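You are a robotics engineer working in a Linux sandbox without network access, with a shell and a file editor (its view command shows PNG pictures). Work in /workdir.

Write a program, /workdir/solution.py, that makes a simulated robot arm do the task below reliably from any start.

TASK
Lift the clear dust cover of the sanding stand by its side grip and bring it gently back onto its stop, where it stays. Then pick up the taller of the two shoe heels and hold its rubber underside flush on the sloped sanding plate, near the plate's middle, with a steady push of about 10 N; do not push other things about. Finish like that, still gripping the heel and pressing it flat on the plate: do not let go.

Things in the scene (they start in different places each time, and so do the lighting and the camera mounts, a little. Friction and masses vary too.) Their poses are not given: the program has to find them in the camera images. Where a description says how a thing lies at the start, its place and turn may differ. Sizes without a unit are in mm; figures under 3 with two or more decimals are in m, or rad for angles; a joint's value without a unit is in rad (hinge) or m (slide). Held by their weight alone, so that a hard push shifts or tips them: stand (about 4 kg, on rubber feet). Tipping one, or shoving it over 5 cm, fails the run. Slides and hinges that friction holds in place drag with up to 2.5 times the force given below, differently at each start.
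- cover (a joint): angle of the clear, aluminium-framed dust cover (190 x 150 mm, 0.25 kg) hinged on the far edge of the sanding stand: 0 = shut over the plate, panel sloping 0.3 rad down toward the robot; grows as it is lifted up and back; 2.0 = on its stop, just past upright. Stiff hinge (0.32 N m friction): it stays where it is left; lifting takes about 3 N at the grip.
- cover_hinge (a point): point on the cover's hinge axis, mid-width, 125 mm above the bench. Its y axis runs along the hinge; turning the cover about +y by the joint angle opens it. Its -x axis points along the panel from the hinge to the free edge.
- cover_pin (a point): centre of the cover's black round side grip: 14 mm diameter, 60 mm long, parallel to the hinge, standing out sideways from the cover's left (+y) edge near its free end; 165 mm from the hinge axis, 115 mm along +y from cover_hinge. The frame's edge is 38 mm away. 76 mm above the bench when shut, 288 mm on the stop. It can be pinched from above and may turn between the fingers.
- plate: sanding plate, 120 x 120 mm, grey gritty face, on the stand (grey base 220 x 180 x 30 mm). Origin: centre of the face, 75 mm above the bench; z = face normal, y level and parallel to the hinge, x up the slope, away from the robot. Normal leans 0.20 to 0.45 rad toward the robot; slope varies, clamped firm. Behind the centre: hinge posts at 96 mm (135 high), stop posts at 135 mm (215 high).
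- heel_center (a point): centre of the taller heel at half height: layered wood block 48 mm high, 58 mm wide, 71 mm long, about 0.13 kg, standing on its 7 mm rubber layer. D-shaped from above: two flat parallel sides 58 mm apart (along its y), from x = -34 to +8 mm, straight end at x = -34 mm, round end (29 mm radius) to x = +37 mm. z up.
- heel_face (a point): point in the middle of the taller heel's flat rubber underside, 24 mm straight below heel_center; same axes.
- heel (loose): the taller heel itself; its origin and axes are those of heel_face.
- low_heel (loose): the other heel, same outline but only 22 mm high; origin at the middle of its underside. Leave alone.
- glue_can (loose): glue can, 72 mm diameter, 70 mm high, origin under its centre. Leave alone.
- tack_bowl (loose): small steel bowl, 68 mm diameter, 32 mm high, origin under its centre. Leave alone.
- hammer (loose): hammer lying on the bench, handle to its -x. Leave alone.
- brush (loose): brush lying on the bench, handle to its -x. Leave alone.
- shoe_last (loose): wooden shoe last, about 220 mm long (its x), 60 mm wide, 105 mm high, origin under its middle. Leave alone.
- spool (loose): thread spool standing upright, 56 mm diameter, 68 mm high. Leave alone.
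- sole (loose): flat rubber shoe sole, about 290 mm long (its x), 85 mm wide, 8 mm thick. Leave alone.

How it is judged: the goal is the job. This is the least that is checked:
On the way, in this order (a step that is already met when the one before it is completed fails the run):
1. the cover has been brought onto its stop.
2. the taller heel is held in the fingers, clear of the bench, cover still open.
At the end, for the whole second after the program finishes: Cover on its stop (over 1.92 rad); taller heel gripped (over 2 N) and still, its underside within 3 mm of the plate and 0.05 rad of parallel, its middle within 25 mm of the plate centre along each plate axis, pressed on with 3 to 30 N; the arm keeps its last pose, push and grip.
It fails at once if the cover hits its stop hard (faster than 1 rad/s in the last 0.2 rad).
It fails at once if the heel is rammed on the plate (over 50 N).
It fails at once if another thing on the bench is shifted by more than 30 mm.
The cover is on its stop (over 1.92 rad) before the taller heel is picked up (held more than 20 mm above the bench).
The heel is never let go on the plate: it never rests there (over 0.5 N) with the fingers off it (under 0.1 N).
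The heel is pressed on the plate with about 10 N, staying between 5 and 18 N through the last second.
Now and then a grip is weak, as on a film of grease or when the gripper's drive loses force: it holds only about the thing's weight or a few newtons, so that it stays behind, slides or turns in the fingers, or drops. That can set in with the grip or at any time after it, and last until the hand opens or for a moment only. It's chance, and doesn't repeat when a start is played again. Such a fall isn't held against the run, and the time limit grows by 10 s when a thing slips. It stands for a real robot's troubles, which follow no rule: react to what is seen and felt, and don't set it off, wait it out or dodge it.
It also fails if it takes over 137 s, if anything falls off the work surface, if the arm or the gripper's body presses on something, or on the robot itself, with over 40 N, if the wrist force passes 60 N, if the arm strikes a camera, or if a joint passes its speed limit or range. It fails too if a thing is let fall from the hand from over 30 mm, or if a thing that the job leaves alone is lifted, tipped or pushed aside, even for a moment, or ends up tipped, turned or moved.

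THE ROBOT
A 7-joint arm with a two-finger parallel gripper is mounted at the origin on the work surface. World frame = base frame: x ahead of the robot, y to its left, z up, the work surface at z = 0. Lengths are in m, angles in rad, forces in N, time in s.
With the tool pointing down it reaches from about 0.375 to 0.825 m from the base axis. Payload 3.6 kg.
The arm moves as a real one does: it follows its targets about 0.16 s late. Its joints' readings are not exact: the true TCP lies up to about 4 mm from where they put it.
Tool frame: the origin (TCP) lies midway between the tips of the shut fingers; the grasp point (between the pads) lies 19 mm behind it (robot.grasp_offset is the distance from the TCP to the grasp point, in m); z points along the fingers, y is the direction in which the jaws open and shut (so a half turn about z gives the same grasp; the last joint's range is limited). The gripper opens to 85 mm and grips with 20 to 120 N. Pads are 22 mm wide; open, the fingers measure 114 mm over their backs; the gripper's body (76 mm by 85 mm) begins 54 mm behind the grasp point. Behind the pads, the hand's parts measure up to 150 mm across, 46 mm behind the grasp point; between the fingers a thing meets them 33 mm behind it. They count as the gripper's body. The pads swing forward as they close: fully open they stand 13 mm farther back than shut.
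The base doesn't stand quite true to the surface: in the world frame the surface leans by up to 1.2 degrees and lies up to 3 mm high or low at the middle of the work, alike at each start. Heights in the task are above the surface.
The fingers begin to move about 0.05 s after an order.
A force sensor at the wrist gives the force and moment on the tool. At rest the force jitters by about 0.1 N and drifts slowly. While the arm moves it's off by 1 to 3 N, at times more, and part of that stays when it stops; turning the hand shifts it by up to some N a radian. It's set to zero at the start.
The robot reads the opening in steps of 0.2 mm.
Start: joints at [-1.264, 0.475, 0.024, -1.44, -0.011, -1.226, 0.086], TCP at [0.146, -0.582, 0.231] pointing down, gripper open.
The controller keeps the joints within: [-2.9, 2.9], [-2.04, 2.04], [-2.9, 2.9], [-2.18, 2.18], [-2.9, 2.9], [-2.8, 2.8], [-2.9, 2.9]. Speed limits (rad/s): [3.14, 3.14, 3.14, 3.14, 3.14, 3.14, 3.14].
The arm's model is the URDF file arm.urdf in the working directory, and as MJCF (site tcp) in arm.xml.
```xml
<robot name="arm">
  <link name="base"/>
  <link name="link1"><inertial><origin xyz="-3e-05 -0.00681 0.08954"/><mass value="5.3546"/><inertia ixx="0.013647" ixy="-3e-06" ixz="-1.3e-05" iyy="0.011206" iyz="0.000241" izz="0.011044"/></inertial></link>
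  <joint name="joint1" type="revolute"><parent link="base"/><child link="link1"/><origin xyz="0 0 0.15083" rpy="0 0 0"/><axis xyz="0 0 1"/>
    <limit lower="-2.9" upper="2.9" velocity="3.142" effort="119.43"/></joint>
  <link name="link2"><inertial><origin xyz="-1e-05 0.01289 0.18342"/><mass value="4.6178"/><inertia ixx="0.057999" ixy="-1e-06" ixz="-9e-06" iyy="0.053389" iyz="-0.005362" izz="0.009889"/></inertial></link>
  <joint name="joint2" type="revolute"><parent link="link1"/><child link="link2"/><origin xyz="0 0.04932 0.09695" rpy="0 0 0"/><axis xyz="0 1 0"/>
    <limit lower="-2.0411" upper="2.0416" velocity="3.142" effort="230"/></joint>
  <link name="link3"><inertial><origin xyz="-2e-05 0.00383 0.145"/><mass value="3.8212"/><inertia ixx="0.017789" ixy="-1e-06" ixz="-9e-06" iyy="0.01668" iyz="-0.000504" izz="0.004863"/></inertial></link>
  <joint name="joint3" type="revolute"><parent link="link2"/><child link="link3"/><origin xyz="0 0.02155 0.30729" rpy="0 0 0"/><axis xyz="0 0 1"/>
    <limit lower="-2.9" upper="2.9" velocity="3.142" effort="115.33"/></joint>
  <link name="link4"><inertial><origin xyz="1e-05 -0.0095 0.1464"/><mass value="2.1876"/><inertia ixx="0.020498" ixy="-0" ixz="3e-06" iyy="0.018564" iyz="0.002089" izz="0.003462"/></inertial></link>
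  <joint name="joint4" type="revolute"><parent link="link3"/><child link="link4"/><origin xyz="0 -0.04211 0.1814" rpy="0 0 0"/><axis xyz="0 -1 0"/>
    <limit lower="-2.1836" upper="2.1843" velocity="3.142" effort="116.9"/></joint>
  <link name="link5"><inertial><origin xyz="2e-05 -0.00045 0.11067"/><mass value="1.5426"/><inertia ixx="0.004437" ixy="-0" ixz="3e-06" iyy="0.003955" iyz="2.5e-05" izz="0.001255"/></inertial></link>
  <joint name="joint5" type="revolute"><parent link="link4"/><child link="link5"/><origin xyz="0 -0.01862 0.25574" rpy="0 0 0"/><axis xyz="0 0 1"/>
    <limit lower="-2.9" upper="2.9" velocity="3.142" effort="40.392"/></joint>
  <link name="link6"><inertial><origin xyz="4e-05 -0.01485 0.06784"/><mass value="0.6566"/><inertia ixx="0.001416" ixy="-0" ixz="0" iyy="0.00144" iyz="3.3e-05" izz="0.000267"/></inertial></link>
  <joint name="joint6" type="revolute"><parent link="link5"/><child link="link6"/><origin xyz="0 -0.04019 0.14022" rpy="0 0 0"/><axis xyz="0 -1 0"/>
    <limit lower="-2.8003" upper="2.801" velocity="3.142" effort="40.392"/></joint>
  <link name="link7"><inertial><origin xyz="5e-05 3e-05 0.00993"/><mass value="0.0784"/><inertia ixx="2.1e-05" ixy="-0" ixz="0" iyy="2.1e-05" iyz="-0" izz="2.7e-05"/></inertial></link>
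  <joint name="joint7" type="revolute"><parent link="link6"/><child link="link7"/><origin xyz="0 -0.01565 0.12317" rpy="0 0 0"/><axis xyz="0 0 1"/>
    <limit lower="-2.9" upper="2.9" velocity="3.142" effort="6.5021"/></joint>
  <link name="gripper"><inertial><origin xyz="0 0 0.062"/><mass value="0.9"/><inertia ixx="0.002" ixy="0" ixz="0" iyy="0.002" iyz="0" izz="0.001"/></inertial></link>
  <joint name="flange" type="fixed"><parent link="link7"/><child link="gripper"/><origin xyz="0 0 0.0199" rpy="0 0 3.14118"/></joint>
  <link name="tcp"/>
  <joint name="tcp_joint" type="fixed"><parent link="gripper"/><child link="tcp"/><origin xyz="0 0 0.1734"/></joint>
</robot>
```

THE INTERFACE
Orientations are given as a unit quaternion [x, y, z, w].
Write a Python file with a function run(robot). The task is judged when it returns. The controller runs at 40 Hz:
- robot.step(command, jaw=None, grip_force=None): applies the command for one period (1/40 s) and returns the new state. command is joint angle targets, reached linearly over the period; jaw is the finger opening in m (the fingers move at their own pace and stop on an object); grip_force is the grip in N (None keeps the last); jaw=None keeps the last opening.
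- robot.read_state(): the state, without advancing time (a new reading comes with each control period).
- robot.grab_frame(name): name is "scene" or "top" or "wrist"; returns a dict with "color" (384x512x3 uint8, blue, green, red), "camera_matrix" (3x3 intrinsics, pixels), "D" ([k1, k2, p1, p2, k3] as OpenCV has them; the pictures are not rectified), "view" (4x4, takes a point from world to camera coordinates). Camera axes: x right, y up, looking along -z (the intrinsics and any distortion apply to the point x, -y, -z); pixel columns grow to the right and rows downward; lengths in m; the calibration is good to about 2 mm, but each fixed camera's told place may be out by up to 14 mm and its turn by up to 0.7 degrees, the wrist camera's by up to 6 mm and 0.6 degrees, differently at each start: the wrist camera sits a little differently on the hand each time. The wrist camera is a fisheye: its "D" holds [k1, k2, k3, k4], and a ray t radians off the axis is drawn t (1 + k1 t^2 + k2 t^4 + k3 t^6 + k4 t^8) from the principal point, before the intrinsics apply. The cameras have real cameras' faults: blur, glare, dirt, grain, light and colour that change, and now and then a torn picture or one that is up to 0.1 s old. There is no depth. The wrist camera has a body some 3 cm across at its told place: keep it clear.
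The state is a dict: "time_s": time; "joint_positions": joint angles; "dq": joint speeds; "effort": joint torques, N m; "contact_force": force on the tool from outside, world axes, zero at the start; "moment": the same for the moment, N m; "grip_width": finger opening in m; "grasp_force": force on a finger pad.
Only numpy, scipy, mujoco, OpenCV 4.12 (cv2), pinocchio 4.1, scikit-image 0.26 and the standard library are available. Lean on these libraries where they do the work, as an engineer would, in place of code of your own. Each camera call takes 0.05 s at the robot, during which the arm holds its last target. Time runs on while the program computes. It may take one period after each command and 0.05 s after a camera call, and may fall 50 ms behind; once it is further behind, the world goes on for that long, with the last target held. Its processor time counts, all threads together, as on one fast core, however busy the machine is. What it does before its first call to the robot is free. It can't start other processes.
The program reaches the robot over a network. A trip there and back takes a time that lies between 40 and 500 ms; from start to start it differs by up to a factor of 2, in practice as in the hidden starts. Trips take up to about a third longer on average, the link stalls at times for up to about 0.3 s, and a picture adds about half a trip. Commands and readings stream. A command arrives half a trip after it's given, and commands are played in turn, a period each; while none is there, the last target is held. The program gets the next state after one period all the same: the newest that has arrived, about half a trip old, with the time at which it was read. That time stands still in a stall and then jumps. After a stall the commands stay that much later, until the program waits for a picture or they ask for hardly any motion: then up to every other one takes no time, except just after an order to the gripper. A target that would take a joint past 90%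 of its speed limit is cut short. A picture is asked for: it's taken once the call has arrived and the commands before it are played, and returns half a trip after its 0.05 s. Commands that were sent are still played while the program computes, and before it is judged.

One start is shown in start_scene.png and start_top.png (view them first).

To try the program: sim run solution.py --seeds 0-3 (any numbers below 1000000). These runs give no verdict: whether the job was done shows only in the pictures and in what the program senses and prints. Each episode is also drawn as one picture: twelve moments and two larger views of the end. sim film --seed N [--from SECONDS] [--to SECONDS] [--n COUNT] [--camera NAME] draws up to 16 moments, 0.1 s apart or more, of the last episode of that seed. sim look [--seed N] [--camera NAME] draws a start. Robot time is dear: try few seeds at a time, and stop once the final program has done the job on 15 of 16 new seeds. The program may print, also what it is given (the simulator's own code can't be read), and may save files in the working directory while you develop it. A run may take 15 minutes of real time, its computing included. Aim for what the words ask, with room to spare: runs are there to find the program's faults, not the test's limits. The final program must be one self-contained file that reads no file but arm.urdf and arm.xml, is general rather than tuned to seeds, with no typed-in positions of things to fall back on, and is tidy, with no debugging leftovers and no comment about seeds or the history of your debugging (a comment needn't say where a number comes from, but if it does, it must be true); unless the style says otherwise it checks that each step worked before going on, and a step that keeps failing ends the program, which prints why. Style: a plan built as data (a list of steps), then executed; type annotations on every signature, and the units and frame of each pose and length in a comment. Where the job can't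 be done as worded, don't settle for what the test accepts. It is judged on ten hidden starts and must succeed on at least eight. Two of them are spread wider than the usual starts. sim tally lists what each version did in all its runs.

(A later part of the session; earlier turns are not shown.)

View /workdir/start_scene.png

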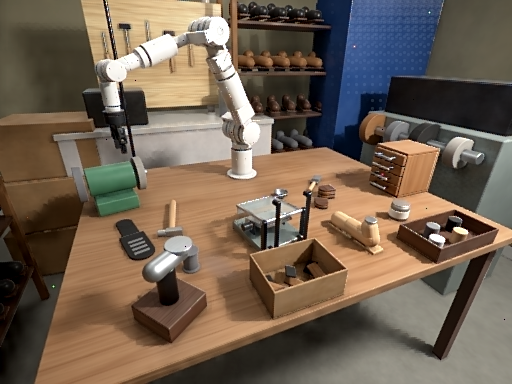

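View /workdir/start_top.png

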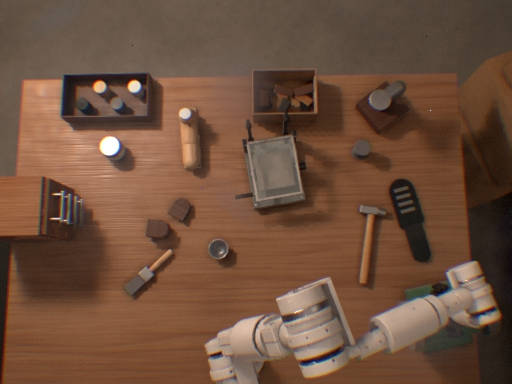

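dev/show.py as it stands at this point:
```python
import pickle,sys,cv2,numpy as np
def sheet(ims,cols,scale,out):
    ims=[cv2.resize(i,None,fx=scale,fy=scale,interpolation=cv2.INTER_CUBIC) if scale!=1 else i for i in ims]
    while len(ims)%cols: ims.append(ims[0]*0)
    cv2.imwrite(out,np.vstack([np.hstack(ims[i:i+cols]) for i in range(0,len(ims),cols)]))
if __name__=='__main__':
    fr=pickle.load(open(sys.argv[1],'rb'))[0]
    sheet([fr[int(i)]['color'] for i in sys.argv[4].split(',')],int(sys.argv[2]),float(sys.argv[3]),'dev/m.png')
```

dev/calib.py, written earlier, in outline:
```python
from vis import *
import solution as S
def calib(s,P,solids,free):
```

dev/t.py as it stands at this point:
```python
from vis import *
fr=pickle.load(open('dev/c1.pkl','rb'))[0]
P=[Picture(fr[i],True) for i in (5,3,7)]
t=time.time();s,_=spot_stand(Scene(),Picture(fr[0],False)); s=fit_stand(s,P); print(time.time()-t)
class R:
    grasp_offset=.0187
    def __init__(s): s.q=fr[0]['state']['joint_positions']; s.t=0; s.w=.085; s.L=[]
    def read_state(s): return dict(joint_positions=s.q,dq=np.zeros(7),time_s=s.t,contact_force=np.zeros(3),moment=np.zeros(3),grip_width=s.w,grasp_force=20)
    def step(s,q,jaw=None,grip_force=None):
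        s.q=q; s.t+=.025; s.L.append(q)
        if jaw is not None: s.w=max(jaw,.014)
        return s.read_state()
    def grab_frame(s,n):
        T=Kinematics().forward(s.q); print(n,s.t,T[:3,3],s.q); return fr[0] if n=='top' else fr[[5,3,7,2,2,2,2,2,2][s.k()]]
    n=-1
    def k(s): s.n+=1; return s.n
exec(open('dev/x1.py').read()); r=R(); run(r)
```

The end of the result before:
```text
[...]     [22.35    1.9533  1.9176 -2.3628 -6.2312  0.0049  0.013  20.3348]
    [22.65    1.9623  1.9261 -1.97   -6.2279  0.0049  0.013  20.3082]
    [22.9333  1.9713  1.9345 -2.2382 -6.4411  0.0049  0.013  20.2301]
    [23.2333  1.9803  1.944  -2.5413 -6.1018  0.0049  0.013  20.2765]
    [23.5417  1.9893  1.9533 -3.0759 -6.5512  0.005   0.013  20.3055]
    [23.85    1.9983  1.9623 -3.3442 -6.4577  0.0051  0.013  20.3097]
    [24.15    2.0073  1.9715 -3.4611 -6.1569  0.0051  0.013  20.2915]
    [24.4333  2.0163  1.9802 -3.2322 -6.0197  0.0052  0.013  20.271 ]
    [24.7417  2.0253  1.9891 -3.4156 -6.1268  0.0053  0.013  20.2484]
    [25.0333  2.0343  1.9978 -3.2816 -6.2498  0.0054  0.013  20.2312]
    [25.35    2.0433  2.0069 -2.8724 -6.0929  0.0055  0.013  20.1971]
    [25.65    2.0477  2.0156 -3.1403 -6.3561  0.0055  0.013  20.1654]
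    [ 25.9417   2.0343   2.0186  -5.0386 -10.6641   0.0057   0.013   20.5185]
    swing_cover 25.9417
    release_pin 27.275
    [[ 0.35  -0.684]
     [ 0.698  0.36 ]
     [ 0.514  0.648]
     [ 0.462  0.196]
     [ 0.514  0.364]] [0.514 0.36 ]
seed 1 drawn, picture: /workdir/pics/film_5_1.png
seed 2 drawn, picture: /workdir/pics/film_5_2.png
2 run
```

```bash
cd /workdir && python3 - <<'E'
import pickle,sys
sys.path.insert(0,'dev')
from show import sheet
a=pickle.load(open('dev/rec/a1.pkl','rb'))[0]; b=pickle.load(open('dev/rec/a2.pkl','rb'))[0]
sheet([f['color'] for f in a[1:]+b[1:]],4,1,'dev/m.png')
E
```

View /workdir/dev/m.png

View /workdir/pics/film_5_2.png

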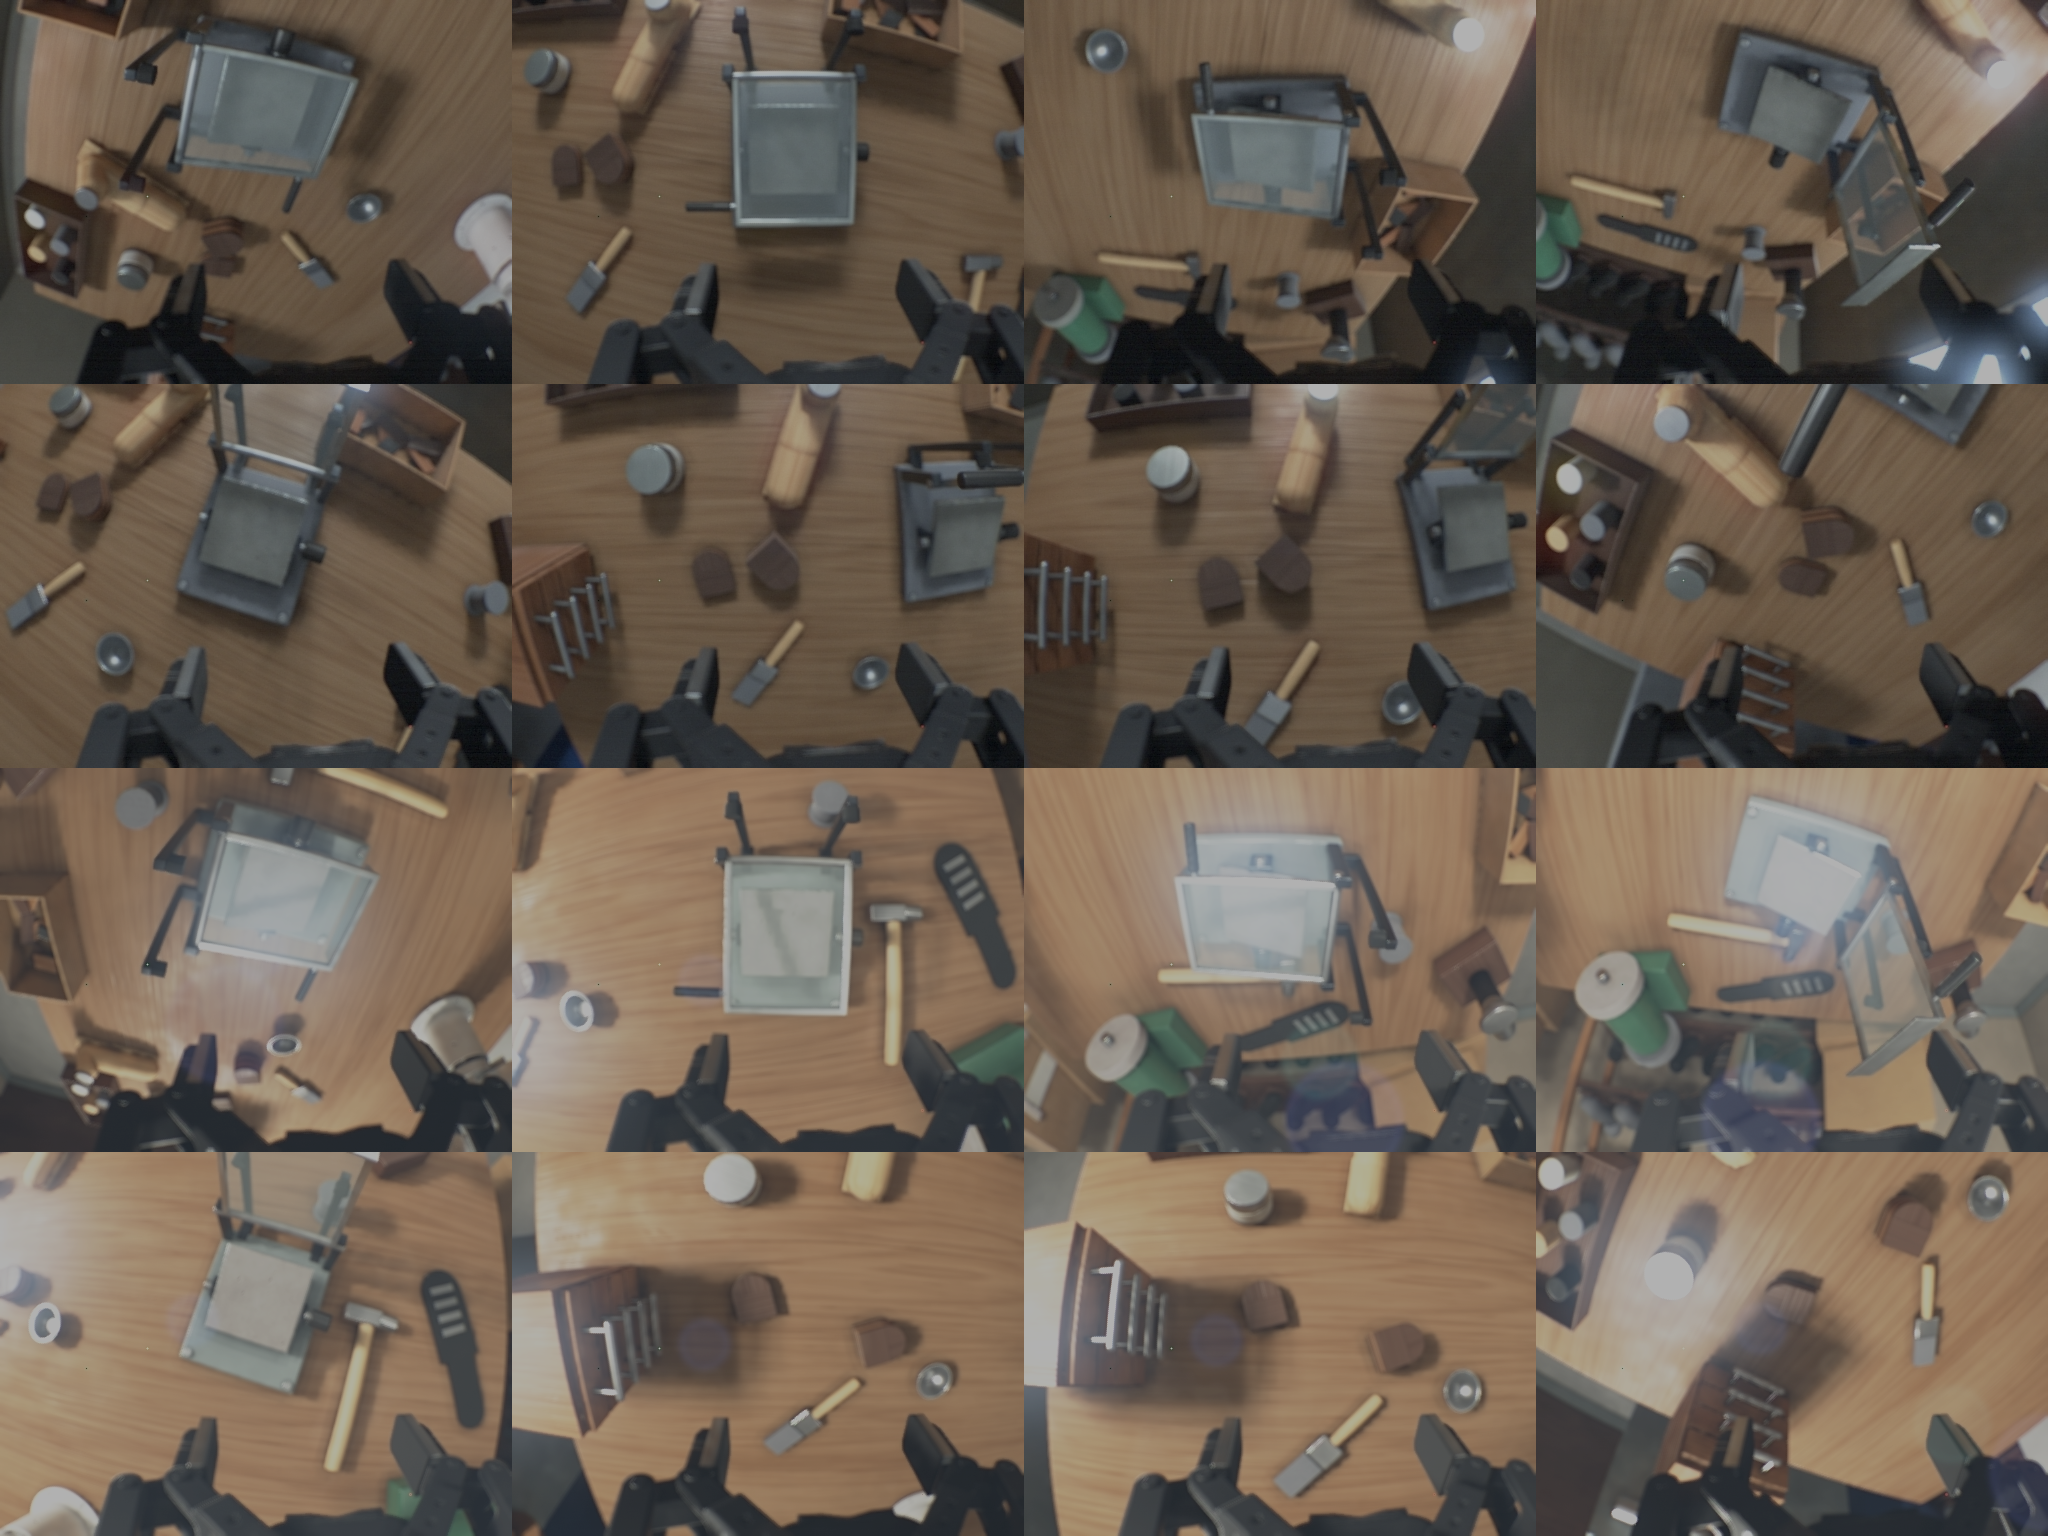

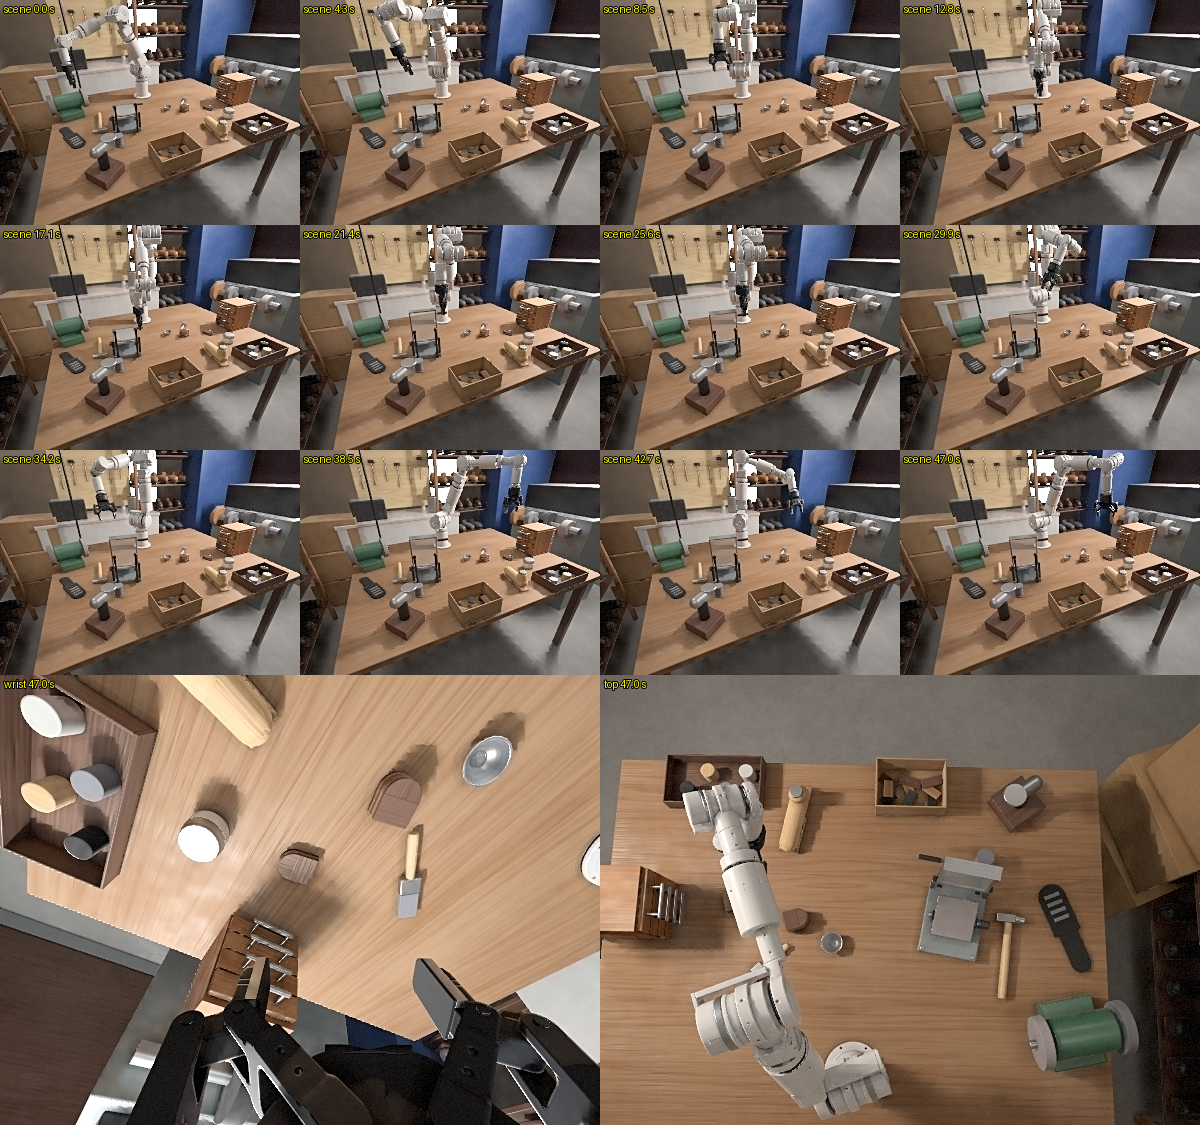

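```bash
cd /workdir && cat > dev/t.py <<'E'
from calib import *
ims=[]
for n,st,cv in (('a1',(.5908,-.0342,.1692),.1427),('a2',(.4459,-.2963,-.1709),.2258)):
    fr=pickle.load(open(f'dev/rec/{n}.pkl','rb'))[0]
    P=[Picture(f,True) for f in fr[1:]]
    s=Scene().changed(stand=st,cover=cv,slope=.3); so=FRAME_SOLIDS+COVER_SOLIDS
    s,q=refine(s,P[:3],so,['mount','bench','stand','cover'],(8,6,4,3))
    s2,B,q=calib(s,P[:3],so,['mount','bench','stand','cover']); print({k:v for k,v in s2.values.items() if len(k)>2}); print(B.round(1))
    ims+=[draw(s,p,so,2,(500,560)) for p in P[1:3]]
    so=so+PLATE_SOLIDS; s=s.changed(cover=2.)
    print([ (round(a,2),round(search([s.changed(slope=a)],P[3:7],PLATE_SOLIDS,'stand',shift_grid(0,1))[1],2)) for a in np.arange(.15,.5,.02)])
    s=search([s.changed(slope=a) for a in np.arange(.15,.5,.02)],P[3:7],PLATE_SOLIDS,'stand',shift_grid(0,1))[0]
    for sel in (P[3:4],P[4:5],P[3:5],P[3:7]):
        s3,q=refine(s,sel,so,['stand','cover','slope'],(5,4,3)); print(s3.values['stand'],s3.values['cover'],s3.values['slope'],q)
    s2,B,q=calib(s3,P[3:7],so,['mount','bench','stand','cover','slope']); print({k:v for k,v in s2.values.items() if len(k)>2}); print(B.round(1))
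    ims+=[draw(s3,p,so,2,(500,560)) for p in P[3:5]]
sheet(ims,4,1,'dev/m.png')
E
python3 dev/t.py | sed 's/np.float64//g'
```

View /workdir/dev/m.png

```text
{'mount': array([ 0.0049, -0.0009, -0.0006,  0.0023,  0.0001, -0.0029]), 'bench': array([ 0.0003, -0.013 , -0.0037]), 'stand': array([ 0.5887, -0.0345,  0.1744]), 'cover': array([0.123]), 'slope': array([0.3]), 'heel': array([0., 0., 0.])}
[[-108.3  -84.8  -12.7  104.5   85.7   30.4]
 [ -13.1 -104.7   47.9   13.   -76.3   80.1]
 [  89.1   75.4   30.1  103.5   89.2  133.4]
 [ 130.9   55.4    6.   139.5   65.   215.1]
 [ 115.2   51.9  197.8  130.3   68.4  215.6]
 [  88.6  -87.2   30.   103.1  -75.9  135.1]
 [ 129.6  -64.8    4.1  139.9  -57.6  215.5]
 [ 115.4  -68.5  197.5  130.4  -51.4  214.2]
 [-190.9  -77.1    4.4    6.    76.9    5.1]
 [-172.1   85.6   -4.1 -158.4  143.1    6.5]]
[((0.15), 0.49), ((0.17), 0.5), ((0.19), 0.51), ((0.21), 0.52), ((0.23), 0.53), ((0.25), 0.54), ((0.27), 0.55), ((0.29), 0.55), ((0.31), 0.55), ((0.33), 0.55), ((0.35), 0.55), ((0.37), 0.54), ((0.39), 0.53), ((0.41), 0.52), ((0.43), 0.5), ((0.45), 0.49), ((0.47), 0.47), ((0.49), 0.45)]
[ 0.5899 -0.0296  0.1492] [1.9779] [0.2636] {'stand': 0.7828467153284672, 'cover': 0.620253164556962, 'plate': 0.7708333333333334}
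[ 0.5846 -0.0311  0.1528] [2.0752] [0.2274] {'stand': 0.7211055276381909, 'cover': 0.7228915662650602, 'plate': 0.78125}
[ 0.5902 -0.0302  0.1514] [1.9826] [0.2392] {'stand': 0.7513171759747103, 'cover': 0.6081632653061224, 'plate': 0.75}
[ 0.5902 -0.0305  0.151 ] [1.9744] [0.2555] {'stand': 0.7645115620575743, 'cover': 0.6015424164524421, 'plate': 0.7213541666666666}
{'mount': array([ 0.0025, -0.003 , -0.0019,  0.0037, -0.0019,  0.004 ]), 'bench': array([ 0.0004, -0.0103, -0.0109]), 'stand': array([ 0.592 , -0.0315,  0.1549]), 'cover': array([1.989]), 'slope': array([0.2958]), 'heel': array([0., 0., 0.]), 'b10': array([-0.0013, -0.0008,  0.    ,  0.0001,  0.0025, -0.    ])}
[[-109.4  -89.4    2.2  110.5   90.5   29.9]
 [ -12.9 -104.4   54.2   12.8  -75.7   78.3]
 [  88.6   76.6   30.1  102.6   87.6  137.2]
 [ 131.7   54.6    5.6  140.7   63.3  213.5]
 [ 115.9   52.8  198.   136.6   68.5  213.9]
 [  88.9  -87.7   28.3  104.   -78.8  136.7]
 [ 130.9  -58.6    4.1  140.   -56.8  215. ]
 [ 116.   -68.   198.   130.   -52.   214. ]
 [-191.3  -76.3   -3.4    1.    75.7    5.7]
 [-171.9   85.9   -9.9 -158.2  142.9    5.5]
 [ -61.3  -60.8   -1.    60.1   62.5   -0. ]]
{'mount': array([ 0.    ,  0.0005, -0.006 ,  0.0006, -0.0029, -0.0129]), 'bench': array([ 0.0059, -0.0166, -0.0058]), 'stand': array([ 0.4462, -0.2968, -0.1679]), 'cover': array([0.2212]), 'slope': array([0.3]), 'heel': array([0., 0., 0.])}
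[[-108.   -84.9    6.   108.7   90.6   30.1]
 [ -12.1 -104.2   56.1   12.8  -78.9   80.1]
 [  88.    76.2   30.   104.1   88.3  134.5]
 [ 130.3   55.8    4.1  139.9   64.9  215. ]
 [ 115.2   51.1  197.7  128.8   68.2  213.9]
 [  86.3  -87.8   29.7  104.2  -75.9  135.4]
 [ 130.6  -64.8    1.6  140.   -56.6  216.4]
 [ 115.7  -68.7  197.1  130.   -52.5  214.8]
 [-189.8  -77.     3.2    3.    78.3    5.3]
 [-171.7   84.8   -6.9 -158.7  141.4    6.9]]
[((0.15), 0.34), ((0.17), 0.35), ((0.19), 0.36), ((0.21), 0.37), ((0.23), 0.39), ((0.25), 0.4), ((0.27), 0.41), ((0.29), 0.42), ((0.31), 0.43), ((0.33), 0.44), ((0.35), 0.46), ((0.37), 0.47), ((0.39), 0.48), ((0.41), 0.48), ((0.43), 0.49), ((0.45), 0.49), ((0.47), 0.48), ((0.49), 0.48)]
[ 0.4486 -0.295  -0.1933] [1.9914] [0.3757] {'stand': 0.7644927536231884, 'cover': 0.6645161290322581, 'plate': 0.5208333333333334}
[ 0.4463 -0.2941 -0.1873] [2.0189] [0.3682] {'stand': 0.7377450980392157, 'cover': 0.7951807228915663, 'plate': 0.7604166666666666}
[ 0.4489 -0.2952 -0.1893] [1.9955] [0.3694] {'stand': 0.7442827442827443, 'cover': 0.6833333333333333, 'plate': 0.6041666666666666}
[ 0.4489 -0.2952 -0.1893] [1.9955] [0.3694] {'stand': 0.7442827442827443, 'cover': 0.6833333333333333, 'plate': 0.6041666666666666}
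{'mount': array([ 0.0005, -0.0028,  0.0006,  0.0091,  0.0006, -0.0018]), 'bench': array([ 0.0025, -0.0049, -0.0169]), 'stand': array([ 0.4523, -0.2939, -0.1908]), 'cover': array([1.9511]), 'slope': array([0.3327]), 'heel': array([0., 0., 0.]), 'b10': array([ 0.0001, -0.0012, -0.    ,  0.0017,  0.0036,  0.    ])}
[[-109.9  -88.8    9.   107.6   90.9   31.4]
 [ -12.8 -105.4   51.3   14.1  -78.9   77.7]
 [  86.9   76.6   30.   102.1   87.5  135.8]
 [ 130.4   54.6    7.   139.3   64.5  214.5]
 [ 116.    52.1  197.9  132.7   71.2  214.2]
 [  87.7  -87.6   30.   104.8  -78.6  135.4]
 [ 129.4  -70.2    9.7  138.2  -55.3  215. ]
 [ 116.   -68.   198.   130.   -52.   214. ]
 [-190.3  -75.8   -1.1    3.4   76.6   12.1]
 [-174.9   89.7   -5.7 -163.8  145.3    8.4]
 [ -59.9  -61.2   -1.    61.7   63.6    0. ]]
```

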